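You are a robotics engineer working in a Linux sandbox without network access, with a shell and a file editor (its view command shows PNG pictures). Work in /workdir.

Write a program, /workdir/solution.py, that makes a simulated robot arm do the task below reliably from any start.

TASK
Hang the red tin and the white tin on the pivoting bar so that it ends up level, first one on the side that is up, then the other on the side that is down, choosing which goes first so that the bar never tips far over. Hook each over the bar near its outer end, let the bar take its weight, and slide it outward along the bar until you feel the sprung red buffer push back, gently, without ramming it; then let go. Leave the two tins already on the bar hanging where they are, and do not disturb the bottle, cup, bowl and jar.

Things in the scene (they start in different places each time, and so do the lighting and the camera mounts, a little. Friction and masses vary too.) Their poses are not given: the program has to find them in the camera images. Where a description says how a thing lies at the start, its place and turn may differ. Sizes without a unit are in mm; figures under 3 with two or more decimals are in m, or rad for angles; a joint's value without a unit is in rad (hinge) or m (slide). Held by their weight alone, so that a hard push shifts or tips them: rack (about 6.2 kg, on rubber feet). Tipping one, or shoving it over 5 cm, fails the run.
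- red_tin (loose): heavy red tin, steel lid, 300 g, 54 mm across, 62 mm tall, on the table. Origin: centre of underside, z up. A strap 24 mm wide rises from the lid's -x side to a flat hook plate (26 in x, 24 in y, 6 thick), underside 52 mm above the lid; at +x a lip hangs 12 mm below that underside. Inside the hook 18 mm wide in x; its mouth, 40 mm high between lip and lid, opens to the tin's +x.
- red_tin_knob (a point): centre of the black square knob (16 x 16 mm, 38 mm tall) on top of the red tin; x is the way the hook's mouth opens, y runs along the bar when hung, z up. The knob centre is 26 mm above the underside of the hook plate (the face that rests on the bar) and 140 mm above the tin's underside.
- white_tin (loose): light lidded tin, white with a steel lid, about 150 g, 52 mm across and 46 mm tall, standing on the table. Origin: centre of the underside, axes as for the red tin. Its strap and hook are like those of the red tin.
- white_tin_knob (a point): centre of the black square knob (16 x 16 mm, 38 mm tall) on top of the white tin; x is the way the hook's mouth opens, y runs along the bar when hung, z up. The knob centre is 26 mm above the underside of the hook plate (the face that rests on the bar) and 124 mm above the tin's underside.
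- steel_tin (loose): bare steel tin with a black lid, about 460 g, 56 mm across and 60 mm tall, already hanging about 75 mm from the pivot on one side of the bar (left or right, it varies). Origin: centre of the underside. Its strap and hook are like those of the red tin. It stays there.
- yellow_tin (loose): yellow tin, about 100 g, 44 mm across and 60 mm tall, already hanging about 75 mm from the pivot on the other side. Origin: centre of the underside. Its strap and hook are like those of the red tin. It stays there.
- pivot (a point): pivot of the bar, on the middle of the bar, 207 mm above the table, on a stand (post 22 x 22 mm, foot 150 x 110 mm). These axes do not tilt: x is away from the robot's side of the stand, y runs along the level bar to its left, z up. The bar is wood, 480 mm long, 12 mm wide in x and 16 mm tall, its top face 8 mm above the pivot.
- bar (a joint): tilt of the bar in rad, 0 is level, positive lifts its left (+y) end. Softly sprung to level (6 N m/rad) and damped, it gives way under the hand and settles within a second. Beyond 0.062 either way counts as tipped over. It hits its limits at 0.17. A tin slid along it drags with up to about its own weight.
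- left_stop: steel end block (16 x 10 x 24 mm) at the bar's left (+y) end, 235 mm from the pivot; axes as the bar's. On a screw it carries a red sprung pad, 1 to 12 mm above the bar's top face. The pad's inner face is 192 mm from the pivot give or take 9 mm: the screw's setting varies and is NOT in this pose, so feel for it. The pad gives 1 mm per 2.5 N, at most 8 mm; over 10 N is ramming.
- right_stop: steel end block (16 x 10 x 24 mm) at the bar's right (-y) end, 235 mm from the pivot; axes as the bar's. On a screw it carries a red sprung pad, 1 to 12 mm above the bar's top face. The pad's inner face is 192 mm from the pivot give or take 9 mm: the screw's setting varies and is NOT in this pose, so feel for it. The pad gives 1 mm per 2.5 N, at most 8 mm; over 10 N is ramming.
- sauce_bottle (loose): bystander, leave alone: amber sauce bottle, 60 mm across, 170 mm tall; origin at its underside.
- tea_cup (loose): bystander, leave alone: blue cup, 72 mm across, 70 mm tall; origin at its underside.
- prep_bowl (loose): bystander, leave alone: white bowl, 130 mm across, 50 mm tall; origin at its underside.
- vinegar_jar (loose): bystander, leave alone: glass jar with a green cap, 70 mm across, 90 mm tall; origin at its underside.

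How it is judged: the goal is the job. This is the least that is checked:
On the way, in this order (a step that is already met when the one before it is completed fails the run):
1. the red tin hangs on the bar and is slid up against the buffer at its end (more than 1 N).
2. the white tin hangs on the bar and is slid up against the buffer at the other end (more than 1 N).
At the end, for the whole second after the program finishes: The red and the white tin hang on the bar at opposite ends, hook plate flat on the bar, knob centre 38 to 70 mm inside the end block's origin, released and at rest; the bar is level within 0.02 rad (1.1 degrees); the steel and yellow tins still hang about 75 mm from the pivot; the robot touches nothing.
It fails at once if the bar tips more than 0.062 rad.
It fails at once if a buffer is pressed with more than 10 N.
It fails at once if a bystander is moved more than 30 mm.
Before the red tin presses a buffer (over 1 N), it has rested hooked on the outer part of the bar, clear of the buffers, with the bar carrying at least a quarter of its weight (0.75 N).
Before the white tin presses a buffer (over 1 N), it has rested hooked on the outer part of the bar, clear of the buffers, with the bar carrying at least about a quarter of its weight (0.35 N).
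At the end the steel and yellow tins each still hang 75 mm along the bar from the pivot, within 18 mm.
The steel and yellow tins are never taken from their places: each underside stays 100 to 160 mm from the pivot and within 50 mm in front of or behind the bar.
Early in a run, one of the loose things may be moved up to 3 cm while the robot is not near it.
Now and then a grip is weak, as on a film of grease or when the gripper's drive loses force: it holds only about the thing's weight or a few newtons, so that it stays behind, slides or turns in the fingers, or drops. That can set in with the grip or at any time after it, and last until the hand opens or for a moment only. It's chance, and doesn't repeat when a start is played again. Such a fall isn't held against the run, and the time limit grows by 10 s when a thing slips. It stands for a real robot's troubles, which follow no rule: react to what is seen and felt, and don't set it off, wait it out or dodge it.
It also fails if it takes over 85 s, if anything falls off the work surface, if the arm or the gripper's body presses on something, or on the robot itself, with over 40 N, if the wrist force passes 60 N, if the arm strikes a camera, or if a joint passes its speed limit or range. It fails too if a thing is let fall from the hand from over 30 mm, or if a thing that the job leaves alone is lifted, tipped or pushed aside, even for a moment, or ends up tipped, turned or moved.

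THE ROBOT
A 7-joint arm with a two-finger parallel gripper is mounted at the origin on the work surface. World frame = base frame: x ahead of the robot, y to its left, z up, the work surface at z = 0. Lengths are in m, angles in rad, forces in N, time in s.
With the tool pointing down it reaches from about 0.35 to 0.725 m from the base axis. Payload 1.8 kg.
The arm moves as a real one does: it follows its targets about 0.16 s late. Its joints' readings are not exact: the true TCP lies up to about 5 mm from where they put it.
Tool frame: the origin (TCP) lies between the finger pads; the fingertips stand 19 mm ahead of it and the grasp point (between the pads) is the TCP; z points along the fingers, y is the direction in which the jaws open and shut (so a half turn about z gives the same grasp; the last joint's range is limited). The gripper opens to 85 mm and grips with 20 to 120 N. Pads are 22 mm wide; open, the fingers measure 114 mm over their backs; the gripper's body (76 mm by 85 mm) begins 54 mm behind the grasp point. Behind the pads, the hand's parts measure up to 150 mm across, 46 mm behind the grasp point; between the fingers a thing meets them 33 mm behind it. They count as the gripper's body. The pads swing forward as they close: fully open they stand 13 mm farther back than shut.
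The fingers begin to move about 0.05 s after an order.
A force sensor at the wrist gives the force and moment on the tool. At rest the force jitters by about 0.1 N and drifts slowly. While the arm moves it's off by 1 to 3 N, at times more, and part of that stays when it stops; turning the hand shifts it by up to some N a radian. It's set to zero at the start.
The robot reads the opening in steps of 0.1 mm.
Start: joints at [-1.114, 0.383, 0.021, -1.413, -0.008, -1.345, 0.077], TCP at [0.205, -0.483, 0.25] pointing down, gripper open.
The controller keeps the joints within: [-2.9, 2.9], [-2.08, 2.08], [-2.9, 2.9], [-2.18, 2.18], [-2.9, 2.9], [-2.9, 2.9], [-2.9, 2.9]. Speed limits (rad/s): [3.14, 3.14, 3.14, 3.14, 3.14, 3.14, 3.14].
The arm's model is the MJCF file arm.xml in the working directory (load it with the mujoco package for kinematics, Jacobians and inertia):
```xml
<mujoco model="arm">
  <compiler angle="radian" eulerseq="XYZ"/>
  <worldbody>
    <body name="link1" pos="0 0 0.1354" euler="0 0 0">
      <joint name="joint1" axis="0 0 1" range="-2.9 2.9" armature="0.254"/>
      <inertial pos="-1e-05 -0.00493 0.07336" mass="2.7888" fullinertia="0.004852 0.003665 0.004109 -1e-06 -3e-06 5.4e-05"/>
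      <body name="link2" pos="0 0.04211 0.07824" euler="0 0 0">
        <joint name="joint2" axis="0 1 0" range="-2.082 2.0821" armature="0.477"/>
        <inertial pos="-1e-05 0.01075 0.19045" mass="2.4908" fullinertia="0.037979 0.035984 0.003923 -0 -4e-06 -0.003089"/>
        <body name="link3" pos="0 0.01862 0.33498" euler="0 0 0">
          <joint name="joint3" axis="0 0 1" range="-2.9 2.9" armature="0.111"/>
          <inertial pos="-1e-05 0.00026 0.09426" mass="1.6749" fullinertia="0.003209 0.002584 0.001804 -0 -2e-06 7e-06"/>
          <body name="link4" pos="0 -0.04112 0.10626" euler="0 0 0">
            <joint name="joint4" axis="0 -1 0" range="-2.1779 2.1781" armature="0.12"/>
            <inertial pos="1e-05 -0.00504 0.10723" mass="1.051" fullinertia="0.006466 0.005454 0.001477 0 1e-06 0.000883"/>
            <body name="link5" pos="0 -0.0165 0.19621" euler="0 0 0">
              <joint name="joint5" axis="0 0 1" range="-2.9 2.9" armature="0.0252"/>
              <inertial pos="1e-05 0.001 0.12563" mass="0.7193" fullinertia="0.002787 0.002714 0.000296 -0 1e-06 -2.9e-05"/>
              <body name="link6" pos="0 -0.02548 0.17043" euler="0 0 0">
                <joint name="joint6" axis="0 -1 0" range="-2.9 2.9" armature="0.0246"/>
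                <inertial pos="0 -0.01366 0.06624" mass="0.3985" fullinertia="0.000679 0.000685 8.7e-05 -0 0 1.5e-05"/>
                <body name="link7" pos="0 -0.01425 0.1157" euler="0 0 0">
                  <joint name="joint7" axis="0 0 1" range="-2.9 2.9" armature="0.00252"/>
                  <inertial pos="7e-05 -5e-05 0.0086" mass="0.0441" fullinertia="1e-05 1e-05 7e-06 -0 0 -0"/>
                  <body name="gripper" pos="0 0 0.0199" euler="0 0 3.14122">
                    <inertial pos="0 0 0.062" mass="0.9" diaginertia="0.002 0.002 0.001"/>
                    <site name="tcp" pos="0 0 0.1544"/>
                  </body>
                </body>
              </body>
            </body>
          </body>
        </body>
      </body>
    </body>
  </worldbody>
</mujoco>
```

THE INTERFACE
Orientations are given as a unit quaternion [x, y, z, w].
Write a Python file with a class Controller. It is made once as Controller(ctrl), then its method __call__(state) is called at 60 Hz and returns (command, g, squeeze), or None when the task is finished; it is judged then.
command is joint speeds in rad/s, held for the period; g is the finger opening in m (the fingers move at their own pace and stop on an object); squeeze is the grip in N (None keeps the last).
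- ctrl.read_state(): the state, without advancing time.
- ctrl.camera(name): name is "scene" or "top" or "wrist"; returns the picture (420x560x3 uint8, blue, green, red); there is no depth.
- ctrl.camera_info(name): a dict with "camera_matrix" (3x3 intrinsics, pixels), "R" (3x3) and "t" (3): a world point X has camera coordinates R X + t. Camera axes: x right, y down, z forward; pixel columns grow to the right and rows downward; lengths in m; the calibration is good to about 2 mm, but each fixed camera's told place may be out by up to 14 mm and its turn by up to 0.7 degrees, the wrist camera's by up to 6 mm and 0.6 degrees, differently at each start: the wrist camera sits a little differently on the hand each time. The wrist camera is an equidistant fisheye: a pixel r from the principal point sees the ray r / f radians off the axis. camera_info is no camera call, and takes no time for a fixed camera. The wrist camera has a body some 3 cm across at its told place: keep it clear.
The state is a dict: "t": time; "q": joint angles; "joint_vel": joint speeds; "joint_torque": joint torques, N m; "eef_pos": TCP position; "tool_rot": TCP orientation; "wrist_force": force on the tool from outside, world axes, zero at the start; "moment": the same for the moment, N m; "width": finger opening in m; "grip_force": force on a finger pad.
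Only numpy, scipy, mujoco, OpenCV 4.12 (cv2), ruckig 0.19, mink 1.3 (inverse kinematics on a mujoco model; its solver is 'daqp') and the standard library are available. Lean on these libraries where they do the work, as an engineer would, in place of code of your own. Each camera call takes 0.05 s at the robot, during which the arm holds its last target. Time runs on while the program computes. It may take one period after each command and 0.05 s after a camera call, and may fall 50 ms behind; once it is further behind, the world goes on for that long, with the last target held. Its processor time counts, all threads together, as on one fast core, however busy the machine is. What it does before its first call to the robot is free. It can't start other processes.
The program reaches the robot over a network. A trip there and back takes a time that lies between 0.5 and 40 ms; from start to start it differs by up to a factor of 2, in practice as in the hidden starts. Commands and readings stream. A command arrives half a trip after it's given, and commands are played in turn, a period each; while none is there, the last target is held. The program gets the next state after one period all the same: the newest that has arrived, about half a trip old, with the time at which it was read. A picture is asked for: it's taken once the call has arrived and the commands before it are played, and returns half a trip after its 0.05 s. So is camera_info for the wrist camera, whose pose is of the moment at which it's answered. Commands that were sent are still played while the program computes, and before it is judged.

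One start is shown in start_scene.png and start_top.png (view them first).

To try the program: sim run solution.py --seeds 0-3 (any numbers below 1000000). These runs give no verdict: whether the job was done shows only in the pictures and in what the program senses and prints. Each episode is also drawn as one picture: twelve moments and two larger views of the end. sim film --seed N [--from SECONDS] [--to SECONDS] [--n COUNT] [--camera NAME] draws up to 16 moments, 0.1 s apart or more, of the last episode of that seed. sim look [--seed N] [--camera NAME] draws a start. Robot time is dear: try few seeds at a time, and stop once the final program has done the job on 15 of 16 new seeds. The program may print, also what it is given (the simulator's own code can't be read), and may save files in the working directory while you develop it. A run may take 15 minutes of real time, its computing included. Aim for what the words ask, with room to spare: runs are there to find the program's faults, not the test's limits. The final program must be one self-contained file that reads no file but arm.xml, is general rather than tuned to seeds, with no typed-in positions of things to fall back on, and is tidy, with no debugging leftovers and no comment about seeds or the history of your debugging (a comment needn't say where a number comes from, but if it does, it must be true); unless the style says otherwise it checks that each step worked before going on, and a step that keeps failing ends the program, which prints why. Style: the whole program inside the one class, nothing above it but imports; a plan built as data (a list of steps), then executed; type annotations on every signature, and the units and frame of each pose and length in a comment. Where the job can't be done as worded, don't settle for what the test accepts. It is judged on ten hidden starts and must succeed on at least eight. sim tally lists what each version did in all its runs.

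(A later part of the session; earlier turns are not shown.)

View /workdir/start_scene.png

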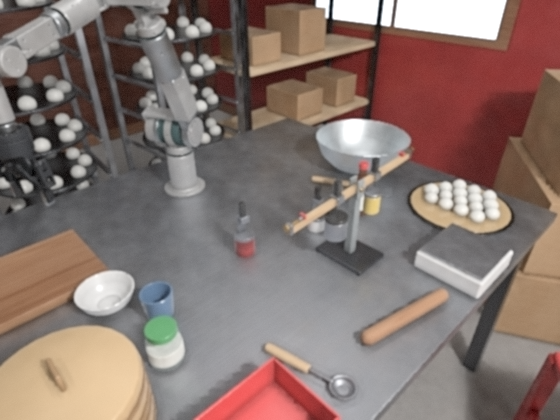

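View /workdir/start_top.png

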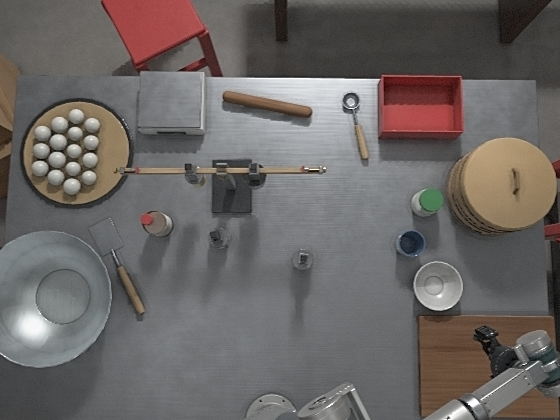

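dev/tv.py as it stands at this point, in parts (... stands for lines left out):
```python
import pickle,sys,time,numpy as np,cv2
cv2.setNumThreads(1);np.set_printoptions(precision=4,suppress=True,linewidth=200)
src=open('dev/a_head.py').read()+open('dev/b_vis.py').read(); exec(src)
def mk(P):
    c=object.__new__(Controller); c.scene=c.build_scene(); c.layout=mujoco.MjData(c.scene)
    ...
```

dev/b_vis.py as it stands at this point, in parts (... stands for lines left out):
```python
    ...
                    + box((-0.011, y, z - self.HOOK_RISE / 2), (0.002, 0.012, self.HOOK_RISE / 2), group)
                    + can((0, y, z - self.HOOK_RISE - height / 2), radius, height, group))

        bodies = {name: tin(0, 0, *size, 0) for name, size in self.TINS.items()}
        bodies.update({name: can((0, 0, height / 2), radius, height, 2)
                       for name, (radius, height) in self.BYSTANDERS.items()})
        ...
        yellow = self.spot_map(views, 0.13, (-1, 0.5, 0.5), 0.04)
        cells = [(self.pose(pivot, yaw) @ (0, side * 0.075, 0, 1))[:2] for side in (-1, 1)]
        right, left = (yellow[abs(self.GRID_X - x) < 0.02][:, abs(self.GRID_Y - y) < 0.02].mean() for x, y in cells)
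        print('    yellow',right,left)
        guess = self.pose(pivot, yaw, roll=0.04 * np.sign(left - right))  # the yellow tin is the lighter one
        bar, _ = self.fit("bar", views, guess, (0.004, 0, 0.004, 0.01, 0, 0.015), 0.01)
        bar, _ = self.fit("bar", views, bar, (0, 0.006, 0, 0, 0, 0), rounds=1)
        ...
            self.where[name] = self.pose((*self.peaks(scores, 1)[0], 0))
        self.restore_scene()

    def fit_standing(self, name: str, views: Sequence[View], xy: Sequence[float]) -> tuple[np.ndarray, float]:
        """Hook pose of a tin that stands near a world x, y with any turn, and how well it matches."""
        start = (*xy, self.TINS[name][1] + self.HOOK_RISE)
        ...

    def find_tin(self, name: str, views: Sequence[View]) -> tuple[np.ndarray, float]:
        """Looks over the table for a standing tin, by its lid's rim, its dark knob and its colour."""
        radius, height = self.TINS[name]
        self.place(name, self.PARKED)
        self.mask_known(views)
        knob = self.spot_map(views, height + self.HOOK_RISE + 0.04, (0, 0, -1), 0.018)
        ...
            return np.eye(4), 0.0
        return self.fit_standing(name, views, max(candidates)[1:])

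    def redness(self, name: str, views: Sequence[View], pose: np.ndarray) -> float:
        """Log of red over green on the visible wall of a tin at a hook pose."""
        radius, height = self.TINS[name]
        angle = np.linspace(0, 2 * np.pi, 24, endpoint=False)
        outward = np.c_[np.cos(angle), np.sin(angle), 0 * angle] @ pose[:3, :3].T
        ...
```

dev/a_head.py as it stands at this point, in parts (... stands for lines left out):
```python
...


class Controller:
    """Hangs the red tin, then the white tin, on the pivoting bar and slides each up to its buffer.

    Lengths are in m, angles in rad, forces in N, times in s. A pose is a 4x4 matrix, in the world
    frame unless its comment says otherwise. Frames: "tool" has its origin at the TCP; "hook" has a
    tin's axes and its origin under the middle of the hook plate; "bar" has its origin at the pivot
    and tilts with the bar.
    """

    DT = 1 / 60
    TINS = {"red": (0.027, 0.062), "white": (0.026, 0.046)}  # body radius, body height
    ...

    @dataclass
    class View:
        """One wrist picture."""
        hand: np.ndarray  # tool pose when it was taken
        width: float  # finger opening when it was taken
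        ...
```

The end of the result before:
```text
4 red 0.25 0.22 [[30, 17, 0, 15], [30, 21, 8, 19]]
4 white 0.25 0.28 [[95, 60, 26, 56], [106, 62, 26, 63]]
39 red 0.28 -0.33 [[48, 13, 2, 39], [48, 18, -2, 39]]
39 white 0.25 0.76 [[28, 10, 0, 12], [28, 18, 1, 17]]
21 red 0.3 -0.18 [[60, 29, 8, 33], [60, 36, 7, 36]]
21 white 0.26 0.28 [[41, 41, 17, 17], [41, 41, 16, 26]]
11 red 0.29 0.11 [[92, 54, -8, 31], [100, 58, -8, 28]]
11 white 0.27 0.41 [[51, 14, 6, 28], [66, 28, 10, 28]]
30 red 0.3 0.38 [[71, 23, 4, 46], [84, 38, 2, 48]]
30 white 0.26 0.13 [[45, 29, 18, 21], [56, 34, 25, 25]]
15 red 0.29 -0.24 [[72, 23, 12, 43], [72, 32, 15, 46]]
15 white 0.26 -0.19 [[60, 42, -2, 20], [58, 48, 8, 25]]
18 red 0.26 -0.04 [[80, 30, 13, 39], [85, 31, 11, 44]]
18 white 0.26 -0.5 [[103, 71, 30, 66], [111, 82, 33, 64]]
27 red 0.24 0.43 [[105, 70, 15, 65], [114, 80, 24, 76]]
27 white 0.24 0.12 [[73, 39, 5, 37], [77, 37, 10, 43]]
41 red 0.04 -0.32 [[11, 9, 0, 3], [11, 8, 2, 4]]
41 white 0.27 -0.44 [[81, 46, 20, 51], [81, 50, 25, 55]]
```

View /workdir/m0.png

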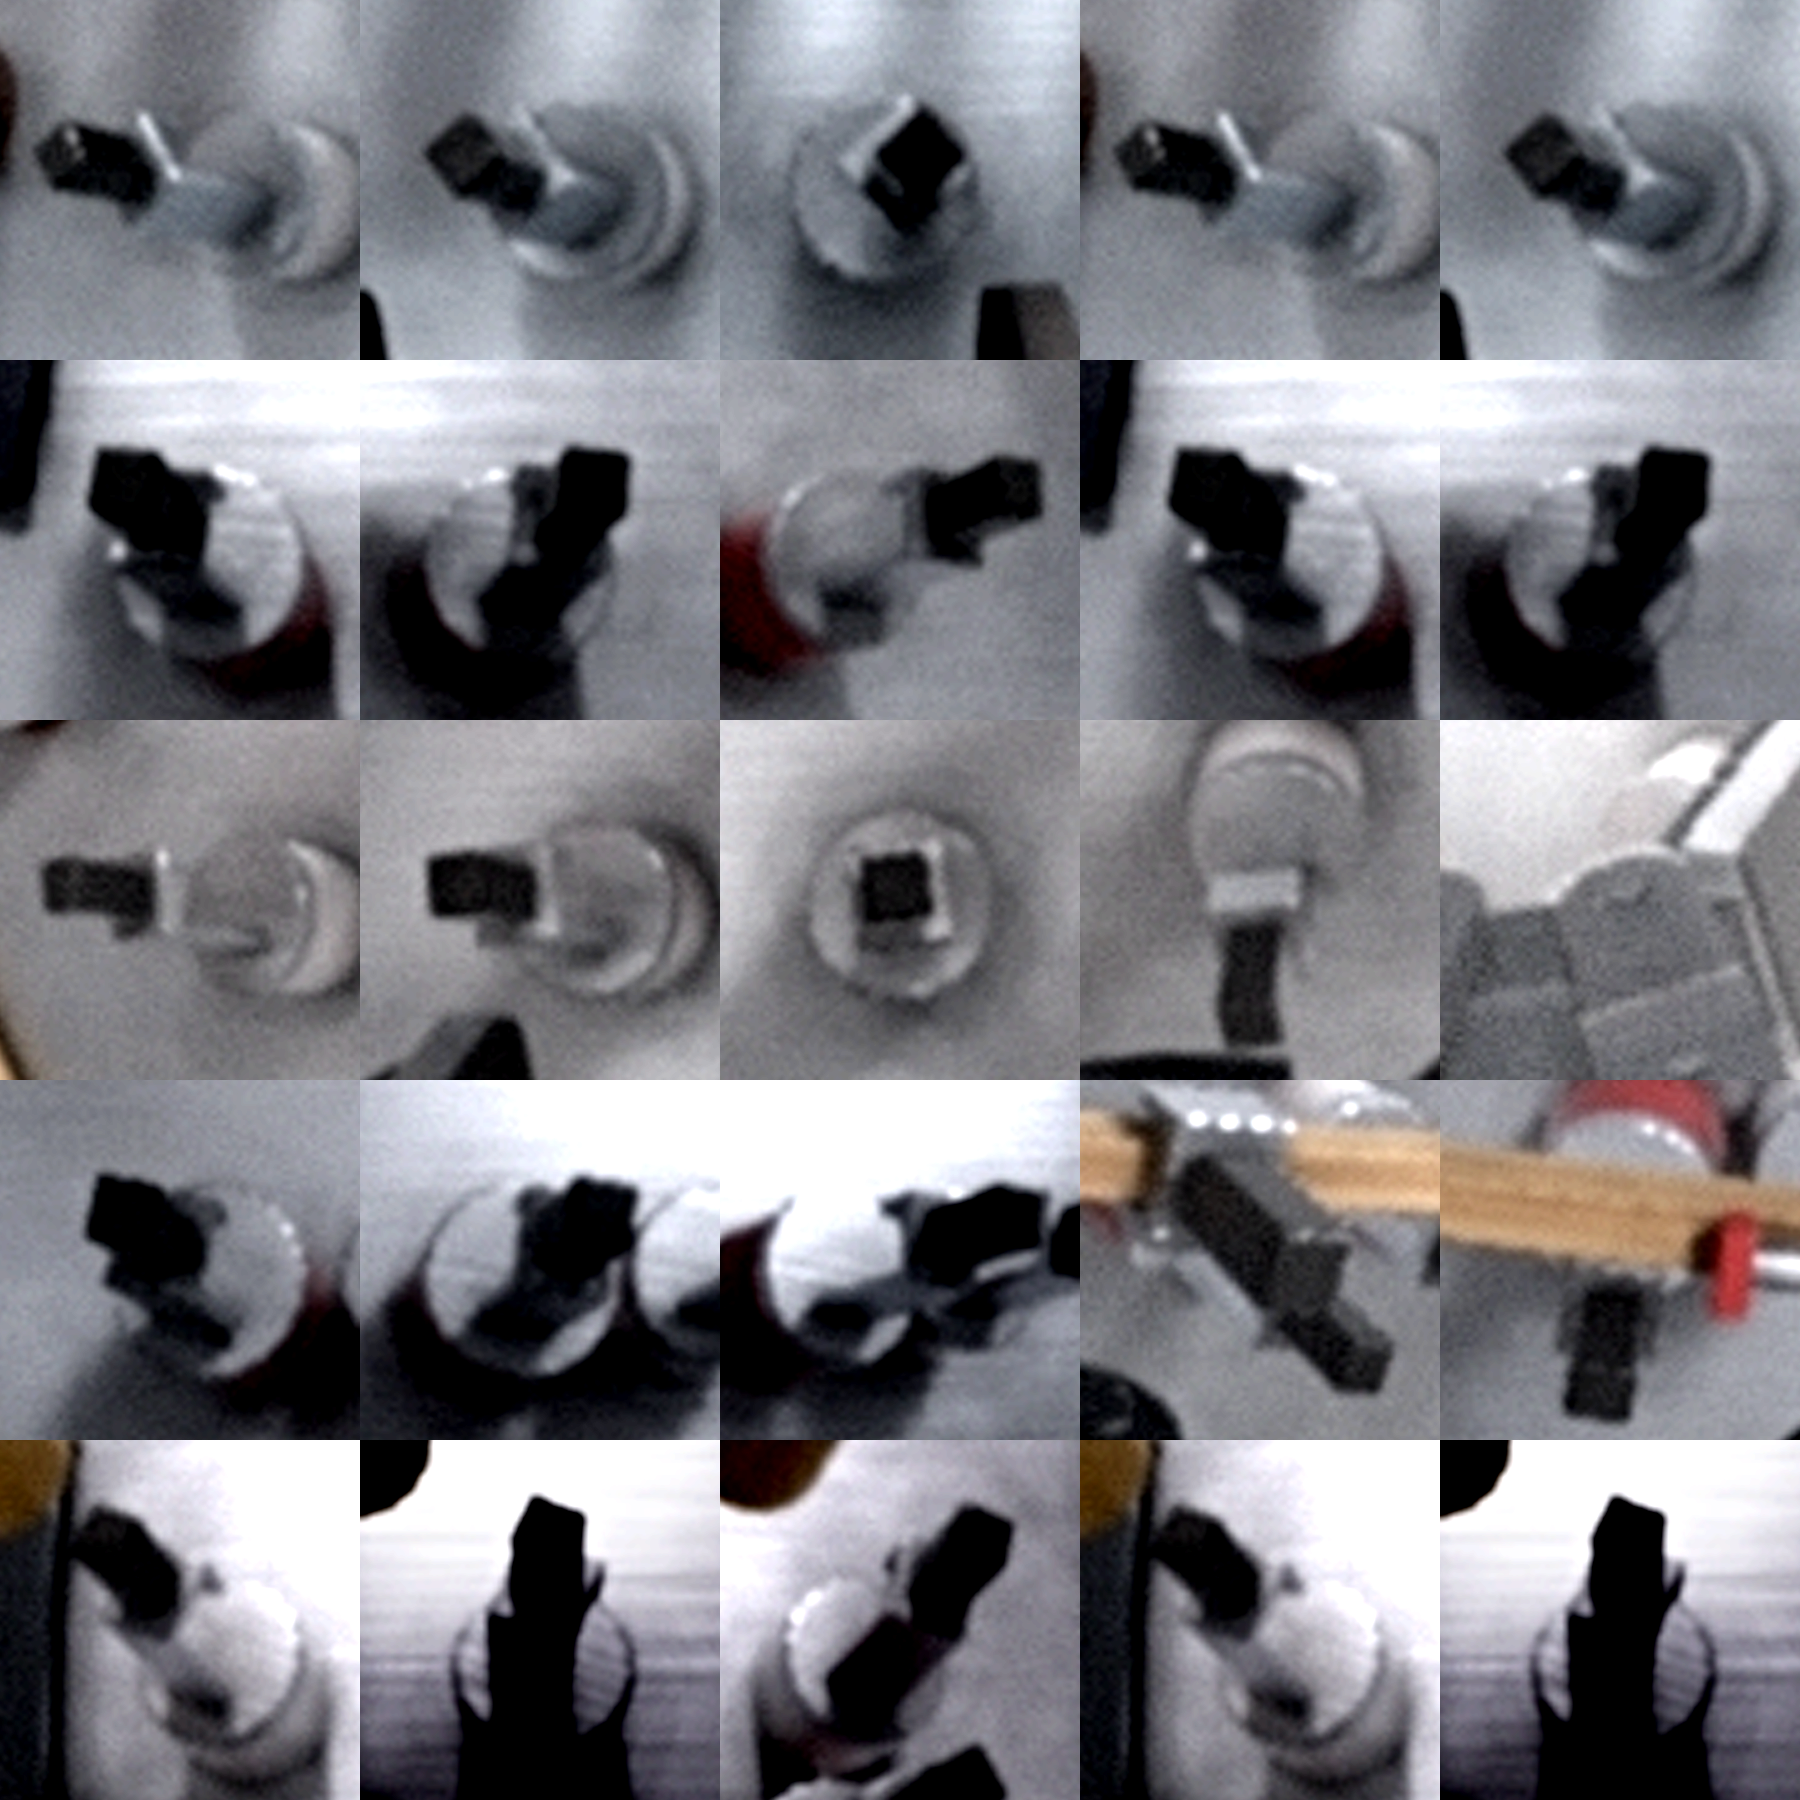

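```bash
cd /workdir; python - <<'E'
s=open('dev/b_vis.py').read()
s=s.replace("        print('    yellow',right,left)\n","")
a=s.index("    def fit_standing(");b=s.index("    def redness(")
s=s[:a]+'''    def search_table(self, name: str, views: Sequence[View]) -> tuple[np.ndarray, float]:
        """Hook pose of a standing tin, up to quarter turns, and its match, from its rim, knob and colour."""
        radius, height = self.TINS[name].radius, self.TINS[name].height
        self.place(name, self.PARKED)
        self.mask_known(views)
        scores = (3 * self.ring_map(views, radius, height)
                  + self.spot_map(views, height + self.HOOK_RISE + 0.04, (0, 0, -1), 0.018))
        if name == "red":
            scores += 2 * self.spot_map(views, 0.02, (0, -1, 1), 2 * radius)
        best, match = self.PARKED, 0.0
        for xy in self.peaks(scores * (abs(self.GRID_Y) < self.TIN_SEARCH), 4):
            guess = self.pose((*xy, height + self.HOOK_RISE))
            pose, score = self.fit(name, views, guess, (0.003, 0.003, 0.002, 0, 0, 0.25), 0.008, 2)
            if score > match and (self.redness(name, views, pose) > 0.08) == (name == "red"):
                best, match = pose, score
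        if match == 0:
            return best, match
        return max((self.fit(name, views, best @ self.pose(yaw=turn), (0.001, 0.001, 0.001, 0, 0, 0.15), 0.005, 2)
                    for turn in (-0.52, 0, 0.52)), key=lambda result: result[1])

    def strap_evidence(self, name: str, view: View, pose: np.ndarray) -> float:
        """Length in pixels of strap edge seen where a hook pose puts it, less the length that is missing.

        The steel strap barely stands out from the steel lid, so each edge is judged along its whole length.
        """
        self.place(name, pose)
        grey = cv2.GaussianBlur(view.image[..., 1], (0, 0), 0.6)
        edges = [((x, y, -0.050), (x, y, -0.002)) for x in (-0.013, -0.009) for y in (-0.012, 0.012)]
        edges += [((x, -0.011, -self.HOOK_RISE), (x, 0.011, -self.HOOK_RISE)) for x in (-0.013, -0.009)]
        evidence = 0.0
        for ends in edges:
            points = np.linspace(*ends, 40) @ pose[:3, :3].T + pose[:3, 3]
            pixels, seen = self.project(view, points), self.visible(view, points)
            along = pixels[-1] - pixels[0]
            length = np.linalg.norm(along) * seen.mean()
            if length > 5:
                across = np.arange(-2, 2.1, 0.5)[:, None] * along[::-1] * (1, -1) / np.linalg.norm(along)
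                band = cv2.remap(grey, (pixels[seen, None] + across).astype(np.float32), None, cv2.INTER_LINEAR)
                step = abs(np.median(band[:, 3:] - band[:, :-3], axis=0)).max()
                evidence += length * (step / (step + 0.03) - 0.35)
        return evidence

    def find_tin(self, name: str, views: Sequence[View]) -> bool:
        """Finds a standing tin and the way its mouth opens. It may have been moved between the pictures."""
        results = []
        for first in range(0, len(views) - 1, 2):
            results.append((*self.search_table(name, views[first:]), views[first:]))
            if results[-1][1] > self.GOOD_MATCH:
                break
        pose, match, used = max(results, key=lambda result: result[1])
        self.log(name, "found", pose[:3, 3], self.heading(pose), match, len(used))  #D
        if match < self.LEAST_MATCH:
            self.place(name, self.PARKED)
            return False
        expected = self.heading(self.where.get(name, self.where["bar"]))  # only settles a near tie
        centred = [self.fit(name, [view], pose, (0.001, 0.001, 0, 0, 0, 0), 0.005, 1)[0] for view in used]
        turns = [self.pose(yaw=quarter * np.pi / 2) for quarter in range(4)]
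        votes = [sum(self.strap_evidence(name, view, own @ turn) for view, own in zip(used, centred))
                 + 10 * np.cos(self.heading(pose @ turn) - expected) for turn in turns]
        self.where[name] = pose @ turns[int(np.argmax(votes))]
        self.log("votes", np.round(votes), self.heading(self.where[name]))  #D
        self.restore_scene()
        return True

'''+s[b:]
s=s.replace("radius, height = self.TINS[name]\n","radius, height = self.TINS[name].radius, self.TINS[name].height\n")
s=s.replace("tin(0, 0, *size, 0) for name, size in","tin(0, 0, size.radius, size.height, 0) for name, size in")
open('dev/b_vis.py','w').write(s)
E
cat > dev/a_head.py <<'E'
import itertools
from dataclasses import dataclass
from typing import Any, Callable, Iterator, Optional, Sequence

import cv2
import mink
import mujoco
import numpy as np
from ruckig import InputParameter, Ruckig, Trajectory
from scipy.interpolate import CubicSpline
from scipy.ndimage import gaussian_filter1d
from scipy.spatial.transform import Rotation


class Controller:
    """Hangs the red tin, then the white tin, on the pivoting bar and slides each up to its buffer.

    Lengths are in m, angles in rad, forces in N, times in s. A pose is a 4x4 matrix, in the world
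    frame unless its comment says otherwise. The other frames: "tool" has its origin at the TCP; "hook"
    has a tin's axes and its origin under the middle of the hook plate, and a tin's pose is that of its
    hook; "bar" has its origin at the pivot and tilts with the bar. Methods that take robot time are
    generators that yield one joint target per period.
    """

    @dataclass(frozen=True)
    class Tin:
        radius: float
        height: float  # of the body, without strap and hook
        weight: float

    @dataclass
    class View:
        """One wrist picture."""
        hand: np.ndarray  # tool pose when it was taken
        width: float  # finger opening when it was taken
        image: np.ndarray  # logarithm of blue, green and red
        edges: np.ndarray  # edge strength (0 to 1) times cos and sin of twice the edge normal's angle
        unknown: Optional[np.ndarray] = None  # 1 for pixels that the scene model does not account for

    @dataclass
    class Transfer:
        """A way to take a tin and bring it somewhere, checked for reach and clearance."""
        grasp: np.ndarray  # tool pose in the hook frame
        entry: list[np.ndarray]  # tool poses: overhead, then the last stop before the grasp
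        carry: list[np.ndarray]  # tin poses, from just off the table to the goal

    class Setback(Exception):
        """A step did not work."""

    # The steps in order, as (method, tin). The heavy red tin goes first, on the side that is up: the
    # white one first would leave the red one to go on the low side and tip the bar.
    PLAN = [("survey", None), ("make_room", "white"),
            ("take", "red"), ("carry", "red"), ("hook", "red"), ("slide", "red"), ("release", "red"),
            ("take", "white"), ("carry", "white"), ("hook", "white"), ("slide", "white"), ("release", "white"),
            ("check_level", None)]
    TRIES = 4  # failures that end the program, counted for each tin

    DT = 1 / 60
    TINS = {"red": Tin(0.027, 0.062, 2.94), "white": Tin(0.026, 0.046, 1.47)}
    BYSTANDERS = {"bottle": (0.016, 0.170), "cup": (0.036, 0.070),
                  "jar": (0.035, 0.090), "bowl": (0.065, 0.050)}  # radius and world z of the top rim
    HOOK_RISE = 0.052  # from the lid up to the hook plate
    PIVOT_HEIGHT = 0.207  # world z
    BAR_TOP = 0.008  # bar z of the top face
    BAR_STIFFNESS = 6.4  # N m/rad: the spring, and a little for the tins hanging below the pivot
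    PAD_FACE = 0.192  # bar |y| of a buffer's inner face at the middle of its range
    PAD_STIFFNESS = 2500.0  # N/m
    PLATE_HALF = 0.012  # hook y of the plate's edge
    LOAD_SHARE = 0.8  # part of a tin's weight that the bar carries before the hand lets go

    OPEN = 0.0854  # finger opening, fully open
    AJAR = 0.042  # finger opening around a knob
    SQUEEZE = 80.0
    GRASP_HEIGHT = 0.038  # hook z of the TCP: keeps the fingertips above the buffers
    MOUTH_HEIGHT = 0.022  # of the hook plate over the bar while the bar passes through the mouth
    LIFT = 0.02  # world z by which a tin is first raised: clears the stand's foot
    OVERHEAD = 0.31  # world z of the TCP at which the empty hand clears everything
    MARGIN = 0.015  # clearance wanted along a path
    LEAST_MARGIN = 0.003  # clearance accepted at a cramped grasp
    SURVEY = [((0.58, -0.08, 0.34), 0.15), ((0.58, 0.18, 0.34), 0.15), ((0.36, 0.22, 0.36), 0.5),
              ((0.36, 0.04, 0.36), 0.5), ((0.36, -0.14, 0.36), 0.5)]  # viewpoints: world TCP, forward lean

    CELL = 0.002  # cell size of the plan views
    GRID_X = np.arange(0.28, 0.76, CELL)  # world x and y covered by the plan views
    GRID_Y = np.arange(-0.52, 0.54, CELL)
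    TIN_SEARCH = 0.38  # world |y| within which loose tins are looked for
    GOOD_MATCH, LEAST_MATCH = 0.22, 0.17  # mean edge strength under a fitted tin
    PARKED = np.array([[1, 0, 0, 0], [0, 1, 0, 0], [0, 0, 1, -2], [0, 0, 0, 1.0]])  # pose of a thing not found

    def __init__(self, ctrl: Any) -> None:
        cv2.setNumThreads(1)
        self.scene = self.build_scene()
        self.layout = mujoco.MjData(self.scene)
        self.geoms = {self.scene.body(body).name: np.flatnonzero(self.scene.geom_bodyid == body)
                      for body in range(1, self.scene.nbody)}
        self.scatter = np.vstack([np.zeros(6), np.random.default_rng(0).normal(size=(160, 6))])  # trial steps of a fit
        arm = mujoco.MjModel.from_xml_path("arm.xml")
        self.arm = mink.Configuration(arm)
        self.tcp_task = mink.FrameTask("tcp", "site", position_cost=1.0, orientation_cost=0.3)
        self.posture_task = mink.PostureTask(arm, cost=[1e-3, 1e-3, 5e-3, 1e-3, 3e-3, 1e-3, 1e-3])
        self.ready = np.array([0, 0.3, 0, -1.5, 0, -1.3, 0])  # joint angles: elbow up, tool down
        self.posture_task.set_target(self.ready)
        self.limits = [mink.ConfigurationLimit(arm, min_distance_from_limits=0.02)]
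        self.where: dict[str, np.ndarray] = {}  # pose of each thing found and not in the hand
        self.side: dict[str, int] = {}  # each tin's end of the bar, as the sign of bar y
        self.held: Optional[str] = None
        self.grip = np.eye(4)  # pose of the held tin in the tool frame
        self.transfer: Optional[Controller.Transfer] = None
        self.opening = self.OPEN

        self.ctrl = ctrl
        self.state = ctrl.read_state()
        self.target = np.array(self.state["q"])
        self.forces = [np.array(self.state["wrist_force"])]  # world axes, one per period
        info = ctrl.camera_info("wrist")
        self.lens = np.array(info["camera_matrix"])
        to_camera = np.vstack([np.c_[info["R"], info["t"]], (0, 0, 0, 1)])
        self.mount = np.linalg.inv(to_camera @ self.hand())  # camera pose in the tool frame
        self.script = self.execute()
        self.rec = []; self.trace_log = []; self.mount0 = self.mount.copy()  #D

    def log(self, *a):  #D
        print("%.1f" % self.state["t"], *[np.round(x, 4) if isinstance(x, (float, np.ndarray, np.floating)) else x for x in a])  #D
    def rel(self, A, B):  #D
        D = np.linalg.inv(A) @ B  #D
        return "d[%.1f %.1f %.1f]mm r[%.3f %.3f %.3f]" % (*D[:3, 3] * 1e3, *Rotation.from_matrix(D[:3, :3]).as_rotvec())  #D
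    def dump(self):  #D
        import pickle, hashlib  #D
        h = hashlib.md5(self.rec[0][0].tobytes()).hexdigest()[:6]; print("dump", h)  #D
        pickle.dump(dict(rec=self.rec, log=np.array(self.trace_log), mount=self.mount, mount0=self.mount0, lens=self.lens, where=self.where, end=[self.ctrl.camera(n) for n in ("scene", "top")]), open(f"data/r_{h}.pkl", "wb"))  #D
    def __call__(self, state: dict[str, Any]) -> Optional[tuple[np.ndarray, float, float]]:
        self.state = state
        self.forces.append(np.array(state["wrist_force"]))
        self.trace_log.append(np.r_[state["t"], self.forward(self.target)[:3, 3], state["eef_pos"], state["wrist_force"], state["width"], state["grip_force"], state["moment"]])  #D
        joints = next(self.script, None)
        if joints is None:
            self.dump()  #D
            return None
        speeds, self.target = (joints - self.target) / self.DT, joints
        return speeds, self.opening, self.SQUEEZE

E
cat > dev/c_plan.py <<'E'
    # ------------------------------------------------------------------ planning

    def forward(self, joints: np.ndarray) -> np.ndarray:
        """Tool pose at some joint angles."""
        self.arm.update(joints)
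        return self.arm.get_transform_frame_to_world("tcp", "site").as_matrix()

    def inverse(self, poses: Sequence[np.ndarray], start: np.ndarray) -> Optional[np.ndarray]:
        """Joint angles for a run of tool poses, each found from the one before; None if one is out of reach."""
        self.arm.update(start)
        path = []
        for pose in poses:
            self.tcp_task.set_target(mink.SE3.from_matrix(pose))
            for _ in range(30):
                step = mink.solve_ik(self.arm, [self.tcp_task, self.posture_task], 1.0, "daqp", 1e-4, limits=self.limits)
                self.arm.integrate_inplace(step / max(1.0, abs(step).max() / 0.4), 1.0)
                if np.linalg.norm(self.tcp_task.compute_error(self.arm)) < 2e-4:
                    break
            else:
                return None
            path.append(self.arm.q)
        return np.array(path)

    @staticmethod
    def between(poses: Sequence[np.ndarray], spacing: float) -> list[np.ndarray]:
        """Poses along straight lines through the given ones, the first left out; 1 rad counts as 0.2 m."""
        result = []
        for a, b in zip(poses, poses[1:]):
            turn = Rotation.from_matrix(b[:3, :3] @ a[:3, :3].T).as_rotvec()
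            count = int(max(np.linalg.norm(b[:3, 3] - a[:3, 3]), 0.2 * np.linalg.norm(turn)) / spacing) + 1
            shares = np.arange(1, count + 1)[:, None] / count
            leg = np.tile(np.eye(4), (count, 1, 1))
            leg[:, :3, :3] = Rotation.from_rotvec(shares * turn).as_matrix() @ a[:3, :3]
            leg[:, :3, 3] = a[:3, 3] + shares * (b[:3, 3] - a[:3, 3])
            result.extend(leg)
        return result

    def clearance(self, name: str, hand: np.ndarray, tin: Optional[np.ndarray] = None,
                  others: Optional[Sequence[str]] = None) -> float:
        """Gap, up to MARGIN, from the hand, and from the named tin if it has a pose, to the other things."""
        self.place("hand", hand)
        movers = self.geoms["hand"]
        if tin is not None:
            self.place(name, tin)
            movers = np.r_[movers, self.geoms[name]]
        fixed = np.concatenate([self.geoms[other] for other in others or self.where if other != name])
        centres, bounds = self.layout.geom_xpos, self.scene.geom_rbound
        gaps = np.linalg.norm(centres[movers, None] - centres[fixed], axis=2) - bounds[movers, None] - bounds[fixed]
        return min((mujoco.mj_geomDistance(self.scene, self.layout, movers[i], fixed[j], self.MARGIN, None)
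                    for i, j in zip(*np.nonzero(gaps < self.MARGIN))), default=self.MARGIN)

    def passable(self, name: str, poses: Sequence[np.ndarray], joints: np.ndarray,
                 grip: Optional[np.ndarray] = None) -> bool:
        """Whether the tool can pass through the poses from the given joint angles, with a tin in a grip or empty.

        The gap asked for starts at what there is at the first pose and widens with distance from it.
        """
        samples = self.between(poses, 0.012)
        gaps = (self.clearance(name, pose, None if grip is None else pose @ grip) for pose in [poses[0], *samples])
        first = next(gaps)
        for pose, gap in zip(samples, gaps):
            wanted = 0.7 * first + 0.08 * np.linalg.norm(pose[:3, 3] - poses[0][:3, 3])
            if gap < np.clip(wanted, self.LEAST_MARGIN, 0.9 * self.MARGIN):
                return False
        path = self.inverse(samples[::-2][::-1], joints)
        return path is not None and abs(np.diff(path, axis=0, prepend=[joints])).max() < 0.5

    def grasps(self, name: str, quarters: Sequence[int]) -> Iterator[tuple[np.ndarray, np.ndarray]]:
        """Reachable grasps of a knob, roomiest first: the tool pose in the hook frame, and joint angles.

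        The tool is turned by some quarter turns from the mouth's direction and leans about the jaws' axis.
        """
        self.set_fingers(self.AJAR)
        ranked = []
        for quarter, lean in itertools.product(quarters, np.linspace(-0.9, 0.9, 19)):
            grasp = (self.pose((0, 0, self.GRASP_HEIGHT), quarter * np.pi / 2, -lean, np.pi)
                     @ self.pose((0, 0, -0.005 * abs(lean))))
            gap = self.clearance(name, self.where[name] @ grasp)
            if gap >= self.LEAST_MARGIN:
                ranked.append((0.006 * abs(lean - 0.18) + 0.002 * abs(quarter) - gap, len(ranked), grasp))
        for _, _, grasp in sorted(ranked):
            joints = self.inverse([self.where[name] @ grasp], self.ready)
            if joints is not None:
                yield grasp, joints[0]

    def sidesteps(self, hand: np.ndarray) -> Iterator[np.ndarray]:
        """Tool poses to pass through next to a grasp: in place, else away from the bar and more upright."""
        yield hand
        across = self.where["bar"][:3, 0]
        lean = np.arctan2(hand[2, 0], -hand[2, 2])
        away = np.sign(hand[:3, 3] @ across - self.where["bar"][:3, 3] @ across - 0.05 * hand[:3, 2] @ across)
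        for share, distance in itertools.product((0, 0.5, 1), (0.025, 0.05, 0.08, 0.11)):
            yield self.shifted(hand, away * distance * across) @ self.pose(pitch=-share * lean)

    def plan_entry(self, name: str, grasp: np.ndarray, joints: np.ndarray) -> Optional[list[np.ndarray]]:
        """Tool poses by which the empty hand gets from overhead to a grasp, and back."""
        self.set_fingers(self.AJAR)
        hand = self.where[name] @ grasp
        for index, beside in enumerate(self.sidesteps(hand)):
            stop = self.shifted(beside, (0, 0, 0.02 if index else 0.04))
            overhead = self.shifted(stop, (0, 0, max(0.0, self.OVERHEAD - stop[2, 3])))
            if self.passable(name, [hand, stop, overhead], joints):
                return [overhead, stop]
        return None

    def plan_carry(self, name: str, grasp: np.ndarray, joints: np.ndarray, goal: np.ndarray) -> Optional[list[np.ndarray]]:
        """Tin poses from where it stands to a goal: up, aside if need be, and across as low as there is room."""
        self.set_fingers(0.016)
        grip = np.linalg.inv(grasp)
        if (self.clearance(name, goal @ grasp, goal) < 0.9 * self.MARGIN
                or self.inverse([goal @ grasp], self.ready) is None):
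            return None
        hand = self.where[name] @ grasp
        lifted = self.shifted(hand, (0, 0, self.LIFT))
        for beside in self.sidesteps(lifted):
            if not self.passable(name, [hand, lifted, beside], joints, grip):
                continue
            for height, swing in ((0.24, 0), (0.30, 0), (0.36, 0), (0.35, 0.5)):  # world z of the hook; added lean
                height = max(height, goal[2, 3])
                top = self.shifted(beside, (0, 0, height + self.GRASP_HEIGHT - beside[2, 3])) @ self.pose(pitch=swing)
                over = self.shifted(goal, (0, 0, height - goal[2, 3])) @ grasp
                if self.passable(name, [hand, lifted, beside, top, over, goal @ grasp], joints, grip):
                    return [pose @ grip for pose in (lifted, beside, top, over)] + [goal]
        return None

    def plan_transfer(self, name: str, goals: Sequence[np.ndarray], quarters: Sequence[int]) -> Optional[Transfer]:
        """The roomiest grasp that brings a standing tin to one of the goals."""
        try:
            for grasp, joints in self.grasps(name, quarters):
                entry = self.plan_entry(name, grasp, joints)
                for goal in goals if entry else ():
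                    carry = self.plan_carry(name, grasp, joints, goal)
                    if carry:
                        return self.Transfer(grasp, entry, carry)
            return None
        finally:
            self.restore_scene()

    def along_bar(self, pose: np.ndarray) -> float:
        """Bar y of a pose."""
        return float((pose[:3, 3] - self.where["bar"][:3, 3]) @ self.where["bar"][:3, 1])

    def contact_place(self, name: str) -> float:
        """Bar y at which a tin's hook is expected to meet its buffer."""
        return self.along_bar(self.where[f"buffer{self.side[name]}"]) - self.side[name] * self.PLATE_HALF

    def loaded_bar(self, place: float, load: float) -> np.ndarray:
        """The bar's pose under an added downward load at a bar y."""
        return self.where["bar"] @ self.pose(roll=-load * place / self.BAR_STIFFNESS)

    def over_bar(self, place: float, ahead: float, above: float) -> np.ndarray:
        """Pose of an upright tin with its hook some way ahead of and above the bar's top at a bar y."""
        bar = self.where["bar"]
        return self.pose((bar @ (ahead, place, self.BAR_TOP + above, 1))[:3], self.heading(bar))

    def hooking_goals(self, name: str) -> list[np.ndarray]:
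        """Tin poses on the robot's side of the bar from which the mouth can be moved over it."""
        places = (self.contact_place(name) - self.side[name] * 0.018, self.side[name] * 0.145)
        return [self.over_bar(place, -gap, self.MOUTH_HEIGHT) for gap in (0.05, 0.035) for place in places]

    def table_goals(self, name: str) -> list[np.ndarray]:
        """Tin poses just over open table, well clear of the rack and of all else, nearest first."""
        bar, height = self.where["bar"], self.TINS[name].height + self.HOOK_RISE + self.LIFT
        spots = [np.array([x, y, height]) for x in (0.39, 0.44, 0.49) for y in np.linspace(-0.2, 0.2, 9)]
        spots = [spot for spot in spots if (bar[:3, 3] - spot) @ bar[:3, 0] > 0.115 and all(
            np.linalg.norm((pose[:3, 3] - spot)[:2]) > 0.125 for other, pose in self.where.items() if other != name)]
        spots.sort(key=lambda spot: np.linalg.norm(spot - self.where[name][:3, 3]))
        return [self.pose(spot, self.heading(bar) + turn) for turn in (0, 1.2, -1.2) for spot in spots[:3]]

    def in_the_way(self, name: str, first: str) -> bool:
        """Whether a standing tin would block the first tin's hanging, or be out of reach once that hangs."""
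        place = self.contact_place(first)
        hung = self.loaded_bar(place, self.TINS[first].weight) @ self.pose((0, place, self.BAR_TOP))
        start = self.hooking_goals(first)[0]
        sweep = self.between([start, start, self.over_bar(self.along_bar(start), 0, 0), hung], 0.01)
        blocked = min(self.clearance(first, self.PARKED, pose, [name]) for pose in sweep) < 0.9 * self.MARGIN
        self.place(first, hung)
        reachable = any(self.plan_entry(name, *grasp) for grasp in self.grasps(name, (0, 1, -1)))
        self.restore_scene()
        return blocked or not reachable

E
cat > dev/tp.py <<'E'
import sys,time,pickle,numpy as np
exec(''.join(open(f'dev/{f}.py').read() for f in('a_head','b_vis','c_plan'))+"    def execute(self): return None\n    def hand(self): return np.eye(4)\n")
class C:
    def read_state(s): return dict(q=np.zeros(7),wrist_force=np.zeros(3),t=0)
    def camera_info(s,n): return dict(camera_matrix=np.eye(3),R=np.eye(3),t=np.zeros(3))
c=Controller(C());rng=np.random.default_rng(1);import collections;K=collections.Counter()
mode=sys.argv[1]
for it in range(int(sys.argv[2])):
    px,py,yaw=rng.uniform(.5,.67),rng.uniform(-.12,.14),rng.uniform(-.15,.15);sd=rng.choice([-1,1])
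    bar=c.pose((px,py,.207),yaw,roll=.042*sd);c.where={'bar':bar,'stand':c.pose((px,py,0),yaw)}
    for k in(-1,1): c.where[f'buffer{k}']=bar@c.pose((0,.192*k,0))
    c.side={'red':sd,'white':-sd};n=rng.choice(['red','white'])
    for _ in range(300):
        x,y=rng.uniform(.38,.61),rng.uniform(-.2,.25);l=np.linalg.inv(c.where['stand'])@(x,y,0,1)
        if (abs(l[0])>.11 or abs(l[1])>.115) and (mode=='all' or l[0]>-.07): break
    else: continue
    ty=rng.uniform(-.6,.6);c.where[n]=c.pose((x,y,c.TINS[n].height+.052),ty);c.place('red',c.PARKED);c.place('white',c.PARKED);c.restore_scene()
    t=time.process_time();r=c.plan_transfer(n,c.hooking_goals(n),(0,));kind='direct'
    if not r: r=c.plan_transfer(n,c.table_goals(n),(0,1,-1));kind='aside' if r else 'NONE'
    t=time.process_time()-t;K[kind]+=1
    if mode!='all' or kind!='direct' or t>.5:
      print(kind,n,'piv %.2f %.2f tin %.2f %.2f yaw %.2f rel %.3f %.3f t %.2f'%(px,py,x,y,ty,l[0],l[1],t),end=' ')
      if r: c.set_fingers(.042);print('lean %.1f q %.1f gap %.3f z %.2f'%(np.arctan2(r.grasp[2,0],-r.grasp[2,2]),c.heading(r.grasp),c.clearance(n,c.where[n]@r.grasp),r.carry[2][2,3]),end='')
      print()
print(K)
E
OMP_NUM_THREADS=1 python dev/tp.py near 70 | sort -k12 -n; OMP_NUM_THREADS=1 python dev/tp.py all 100
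```

```text
direct red piv 0.64 0.12 tin 0.54 -0.13 yaw -0.14 rel -0.069 -0.266 t 0.01 lean 0.2 q 0.0 gap 0.015 z 0.24
direct white piv 0.54 0.08 tin 0.48 -0.08 yaw -0.19 rel -0.069 -0.154 t 0.02 lean 0.2 q 0.0 gap 0.015 z 0.24
direct red piv 0.53 0.09 tin 0.45 0.23 yaw -0.17 rel -0.068 0.143 t 0.02 lean 0.3 q 0.0 gap 0.015 z 0.24
direct red piv 0.65 0.05 tin 0.58 0.19 yaw 0.45 rel -0.068 0.139 t 0.01 lean 0.2 q 0.0 gap 0.015 z 0.24
direct white piv 0.66 -0.05 tin 0.60 0.12 yaw 0.05 rel -0.068 0.166 t 0.03 lean 0.2 q 0.0 gap 0.015 z 0.30
direct white piv 0.67 -0.03 tin 0.60 0.11 yaw 0.49 rel -0.068 0.142 t 0.02 lean 0.2 q 0.0 gap 0.015 z 0.24
direct red piv 0.67 0.13 tin 0.58 -0.05 yaw -0.22 rel -0.066 -0.188 t 0.04 lean 0.2 q 0.0 gap 0.015 z 0.36
direct red piv 0.56 0.11 tin 0.49 -0.16 yaw 0.16 rel -0.064 -0.268 t 0.03 lean 0.2 q 0.0 gap 0.015 z 0.36
direct red piv 0.64 0.07 tin 0.58 0.20 yaw 0.07 rel -0.064 0.129 t 0.03 lean 0.2 q 0.0 gap 0.015 z 0.36
direct white piv 0.64 -0.07 tin 0.54 0.19 yaw -0.27 rel -0.062 0.272 t 0.02 lean 0.2 q 0.0 gap 0.015 z 0.24
direct red piv 0.61 -0.07 tin 0.57 0.22 yaw 0.20 rel -0.061 0.281 t 0.04 lean 0.2 q 0.0 gap 0.015 z 0.36
direct red piv 0.67 -0.06 tin 0.60 0.22 yaw 0.37 rel -0.061 0.280 t 0.03 lean 0.2 q 0.0 gap 0.015 z 0.36
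direct red piv 0.58 0.04 tin 0.53 -0.15 yaw -0.45 rel -0.059 -0.188 t 0.02 lean 0.3 q 0.0 gap 0.015 z 0.24
direct red piv 0.66 0.13 tin 0.58 0.24 yaw -0.16 rel -0.059 0.119 t 0.02 lean 0.3 q 0.0 gap 0.015 z 0.24
direct white piv 0.62 -0.09 tin 0.55 0.14 yaw 0.25 rel -0.059 0.231 t 0.04 lean 0.2 q 0.0 gap 0.015 z 0.36
direct white piv 0.66 0.05 tin 0.60 -0.11 yaw -0.03 rel -0.057 -0.160 t 0.02 lean 0.2 q 0.0 gap 0.015 z 0.24
direct red piv 0.66 0.09 tin 0.59 0.21 yaw -0.48 rel -0.055 0.125 t 0.03 lean 0.6 q 0.0 gap 0.015 z 0.36
direct white piv 0.62 0.10 tin 0.55 -0.16 yaw -0.43 rel -0.055 -0.271 t 0.02 lean 0.4 q 0.0 gap 0.015 z 0.24
direct red piv 0.52 -0.02 tin 0.49 0.24 yaw 0.55 rel -0.054 0.253 t 0.03 lean 0.6 q 0.0 gap 0.015 z 0.24
direct red piv 0.66 0.13 tin 0.60 -0.20 yaw -0.08 rel -0.054 -0.324 t 0.02 lean 0.2 q 0.0 gap 0.015 z 0.24
direct white piv 0.58 0.11 tin 0.53 -0.03 yaw 0.27 rel -0.053 -0.143 t 0.02 lean 0.4 q 0.0 gap 0.015 z 0.24
direct white piv 0.63 0.06 tin 0.56 -0.05 yaw -0.19 rel -0.052 -0.119 t 0.02 lean 0.4 q 0.0 gap 0.012 z 0.24
direct white piv 0.63 -0.08 tin 0.58 0.10 yaw 0.50 rel -0.051 0.171 t 0.02 lean 0.5 q 0.0 gap 0.015 z 0.24
direct red piv 0.63 -0.10 tin 0.60 0.09 yaw 0.10 rel -0.050 0.191 t 0.01 lean 0.3 q 0.0 gap 0.015 z 0.24
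direct white piv 0.63 0.04 tin 0.60 -0.11 yaw 0.59 rel -0.050 -0.139 t 0.02 lean 0.5 q 0.0 gap 0.015 z 0.24
direct red piv 0.59 -0.01 tin 0.55 -0.14 yaw -0.21 rel -0.047 -0.133 t 0.04 lean 0.4 q 0.0 gap 0.013 z 0.30
direct red piv 0.63 -0.03 tin 0.58 0.13 yaw 0.12 rel -0.044 0.158 t 0.01 lean 0.3 q 0.0 gap 0.015 z 0.24
direct white piv 0.67 0.12 tin 0.59 -0.19 yaw -0.59 rel -0.044 -0.313 t 0.08 lean 0.5 q 0.0 gap 0.015 z 0.30
direct red piv 0.65 0.08 tin 0.59 0.19 yaw -0.23 rel -0.043 0.117 t 0.03 lean 0.4 q 0.0 gap 0.010 z 0.24
direct white piv 0.53 -0.11 tin 0.53 0.23 yaw -0.18 rel -0.043 0.337 t 0.02 lean 0.2 q 0.0 gap 0.015 z 0.24
direct red piv 0.50 -0.10 tin 0.49 0.20 yaw -0.22 rel -0.042 0.294 t 0.04 lean 0.2 q 0.0 gap 0.015 z 0.36
direct white piv 0.67 0.09 tin 0.61 0.23 yaw 0.20 rel -0.042 0.140 t 0.04 lean 0.4 q 0.0 gap 0.012 z 0.30
direct red piv 0.63 0.06 tin 0.60 -0.10 yaw 0.08 rel -0.039 -0.152 t 0.04 lean 0.4 q 0.0 gap 0.015 z 0.36
direct red piv 0.63 -0.04 tin 0.58 0.19 yaw -0.05 rel -0.038 0.231 t 0.03 lean 0.4 q 0.0 gap 0.015 z 0.24
direct white piv 0.62 -0.01 tin 0.60 0.16 yaw -0.26 rel -0.038 0.168 t 0.03 lean 0.5 q 0.0 gap 0.015 z 0.24
direct red piv 0.58 0.00 tin 0.54 0.22 yaw -0.32 rel -0.031 0.224 t 0.03 lean 0.6 q 0.0 gap 0.015 z 0.24
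direct white piv 0.58 -0.01 tin 0.56 -0.18 yaw -0.14 rel -0.029 -0.164 t 0.04 lean 0.6 q 0.0 gap 0.010 z 0.24
NONE white piv 0.61 0.03 tin 0.60 0.16 yaw 0.21 rel -0.028 0.128 t 0.01 
direct red piv 0.59 0.11 tin 0.58 -0.14 yaw -0.09 rel -0.028 -0.247 t 0.05 lean 0.6 q 0.0 gap 0.015 z 0.36
direct white piv 0.55 0.04 tin 0.52 -0.16 yaw -0.26 rel -0.025 -0.200 t 0.11 lean 0.6 q 0.0 gap 0.010 z 0.36
direct white piv 0.61 -0.11 tin 0.54 0.22 yaw 0.35 rel -0.024 0.337 t 0.06 lean 0.5 q 0.0 gap 0.015 z 0.24
direct white piv 0.63 -0.08 tin 0.58 0.19 yaw -0.03 rel -0.023 0.279 t 0.03 lean 0.5 q 0.0 gap 0.014 z 0.24
aside white piv 0.54 -0.09 tin 0.53 0.17 yaw 0.52 rel -0.022 0.260 t 0.06 lean 0.7 q -1.6 gap 0.015 z 0.24
NONE red piv 0.62 0.02 tin 0.59 -0.18 yaw 0.03 rel -0.019 -0.205 t 0.17 
NONE white piv 0.61 -0.10 tin 0.58 0.03 yaw -0.51 rel -0.017 0.132 t 0.02 
direct red piv 0.50 0.09 tin 0.46 -0.14 yaw -0.14 rel -0.015 -0.239 t 0.09 lean 0.6 q 0.0 gap 0.007 z 0.24
aside red piv 0.55 0.08 tin 0.52 -0.18 yaw -0.38 rel -0.008 -0.270 t 0.16 lean 0.7 q 1.6 gap 0.015 z 0.24
NONE red piv 0.51 0.08 tin 0.51 0.25 yaw -0.24 rel -0.007 0.170 t 0.03 
NONE white piv 0.57 0.08 tin 0.58 0.22 yaw -0.41 rel -0.001 0.140 t 0.01 
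NONE white piv 0.59 0.13 tin 0.57 -0.02 yaw 0.06 rel -0.001 -0.144 t 0.03 
direct red piv 0.53 0.13 tin 0.56 -0.15 yaw 0.54 rel -0.001 -0.282 t 0.04 lean 0.7 q 0.0 gap 0.015 z 0.24
Counter({'direct': 47, 'NONE': 15, 'aside': 8})
NONE white piv 0.58 -0.10 tin 0.57 0.03 yaw 0.01 rel 0.001 0.133 t 0.01 
NONE white piv 0.60 -0.11 tin 0.59 0.10 yaw 0.23 rel 0.005 0.214 t 0.19 
NONE red piv 0.55 0.07 tin 0.57 0.22 yaw -0.06 rel 0.006 0.154 t 0.24 
NONE red piv 0.56 0.12 tin 0.58 -0.06 yaw -0.18 rel 0.006 -0.185 t 0.02 
NONE red piv 0.54 0.07 tin 0.54 -0.06 yaw 0.23 rel 0.007 -0.130 t 0.02 
aside white piv 0.53 -0.01 tin 0.54 0.17 yaw -0.17 rel 0.008 0.180 t 1.16 lean -0.9 q 0.0 gap 0.014 z 0.36
NONE white piv 0.61 -0.01 tin 0.60 0.15 yaw 0.35 rel 0.010 0.156 t 0.02 
NONE red piv 0.52 0.09 tin 0.55 -0.16 yaw -0.22 rel 0.016 -0.249 t 0.56 
NONE red piv 0.59 -0.02 tin 0.60 0.11 yaw 0.25 rel 0.016 0.130 t 0.01 
direct white piv 0.50 -0.11 tin 0.52 0.19 yaw 0.48 rel 0.017 0.304 t 0.02 lean -0.4 q 0.0 gap 0.015 z 0.36
aside white piv 0.61 0.12 tin 0.59 -0.17 yaw -0.41 rel 0.019 -0.289 t 0.52 lean 0.5 q 1.6 gap 0.015 z 0.24
NONE red piv 0.56 -0.00 tin 0.56 0.22 yaw 0.45 rel 0.021 0.219 t 0.42 
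aside red piv 0.55 -0.09 tin 0.57 0.07 yaw -0.34 rel 0.029 0.163 t 1.51 lean -0.9 q 0.0 gap 0.008 z 0.37
aside red piv 0.51 -0.11 tin 0.57 0.17 yaw -0.39 rel 0.030 0.284 t 2.94 lean 0.4 q -1.6 gap 0.015 z 0.36
aside white piv 0.56 -0.01 tin 0.60 0.17 yaw -0.06 rel 0.032 0.184 t 2.45 lean -0.5 q -0.0 gap 0.015 z 0.35
direct white piv 0.55 -0.12 tin 0.57 0.23 yaw -0.42 rel 0.034 0.351 t 0.03 lean 0.2 q 0.0 gap 0.015 z 0.36
direct white piv 0.57 -0.05 tin 0.59 -0.19 yaw -0.24 rel 0.038 -0.141 t 0.06 lean -0.4 q 0.0 gap 0.014 z 0.35
direct white piv 0.52 -0.00 tin 0.55 -0.14 yaw 0.11 rel 0.049 -0.127 t 0.04 lean -0.4 q 0.0 gap 0.011 z 0.35
aside red piv 0.50 0.08 tin 0.56 -0.06 yaw -0.06 rel 0.055 -0.140 t 9.10 lean -0.2 q 0.0 gap 0.015 z 0.36
aside red piv 0.53 -0.05 tin 0.49 0.24 yaw 0.55 rel -0.021 0.296 t 0.24 lean 0.2 q -1.6 gap 0.015 z 0.24
aside red piv 0.53 0.13 tin 0.57 -0.14 yaw 0.28 rel 0.058 -0.273 t 9.14 lean -0.3 q 0.0 gap 0.015 z 0.36
NONE red piv 0.62 0.02 tin 0.60 -0.11 yaw 0.59 rel -0.014 -0.126 t 0.02 
NONE red piv 0.50 -0.04 tin 0.46 0.14 yaw -0.57 rel -0.012 0.187 t 0.01 
aside white piv 0.53 0.02 tin 0.60 0.16 yaw 0.21 rel 0.065 0.140 t 7.14 lean -0.1 q 0.0 gap 0.015 z 0.36
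NONE red piv 0.54 -0.05 tin 0.55 0.09 yaw 0.13 rel -0.003 0.144 t 0.01 
NONE red piv 0.51 -0.01 tin 0.47 -0.19 yaw -0.50 rel -0.047 -0.180 t 0.51 
NONE red piv 0.52 -0.09 tin 0.53 0.08 yaw -0.56 rel 0.004 0.168 t 0.01 
NONE red piv 0.56 0.04 tin 0.57 -0.18 yaw 0.39 rel 0.008 -0.219 t 0.16 
NONE white piv 0.59 0.03 tin 0.59 0.19 yaw -0.33 rel -0.021 0.155 t 0.05 
NONE white piv 0.54 0.07 tin 0.57 -0.08 yaw 0.15 rel 0.000 -0.145 t 0.01 
NONE red piv 0.53 -0.04 tin 0.51 0.15 yaw 0.52 rel -0.017 0.189 t 0.02 
NONE red piv 0.58 0.00 tin 0.52 0.13 yaw -0.44 rel -0.049 0.132 t 1.22 
aside white piv 0.54 0.01 tin 0.56 0.25 yaw -0.03 rel -0.004 0.241 t 0.09 lean 0.9 q -1.6 gap 0.007 z 0.24
NONE red piv 0.64 0.08 tin 0.60 -0.04 yaw -0.25 rel -0.030 -0.122 t 0.02 
aside white piv 0.53 0.12 tin 0.58 -0.08 yaw 0.20 rel 0.020 -0.200 t 2.73 lean -0.7 q 0.0 gap 0.015 z 0.36
aside white piv 0.52 0.13 tin 0.59 -0.19 yaw -0.59 rel 0.086 -0.317 t 10.97 lean 0.2 q 0.0 gap 0.015 z 0.36
NONE red piv 0.56 0.12 tin 0.58 -0.06 yaw -0.18 rel 0.006 -0.185 t 0.02 
Counter({'direct': 82, 'NONE': 12, 'aside': 6})
```

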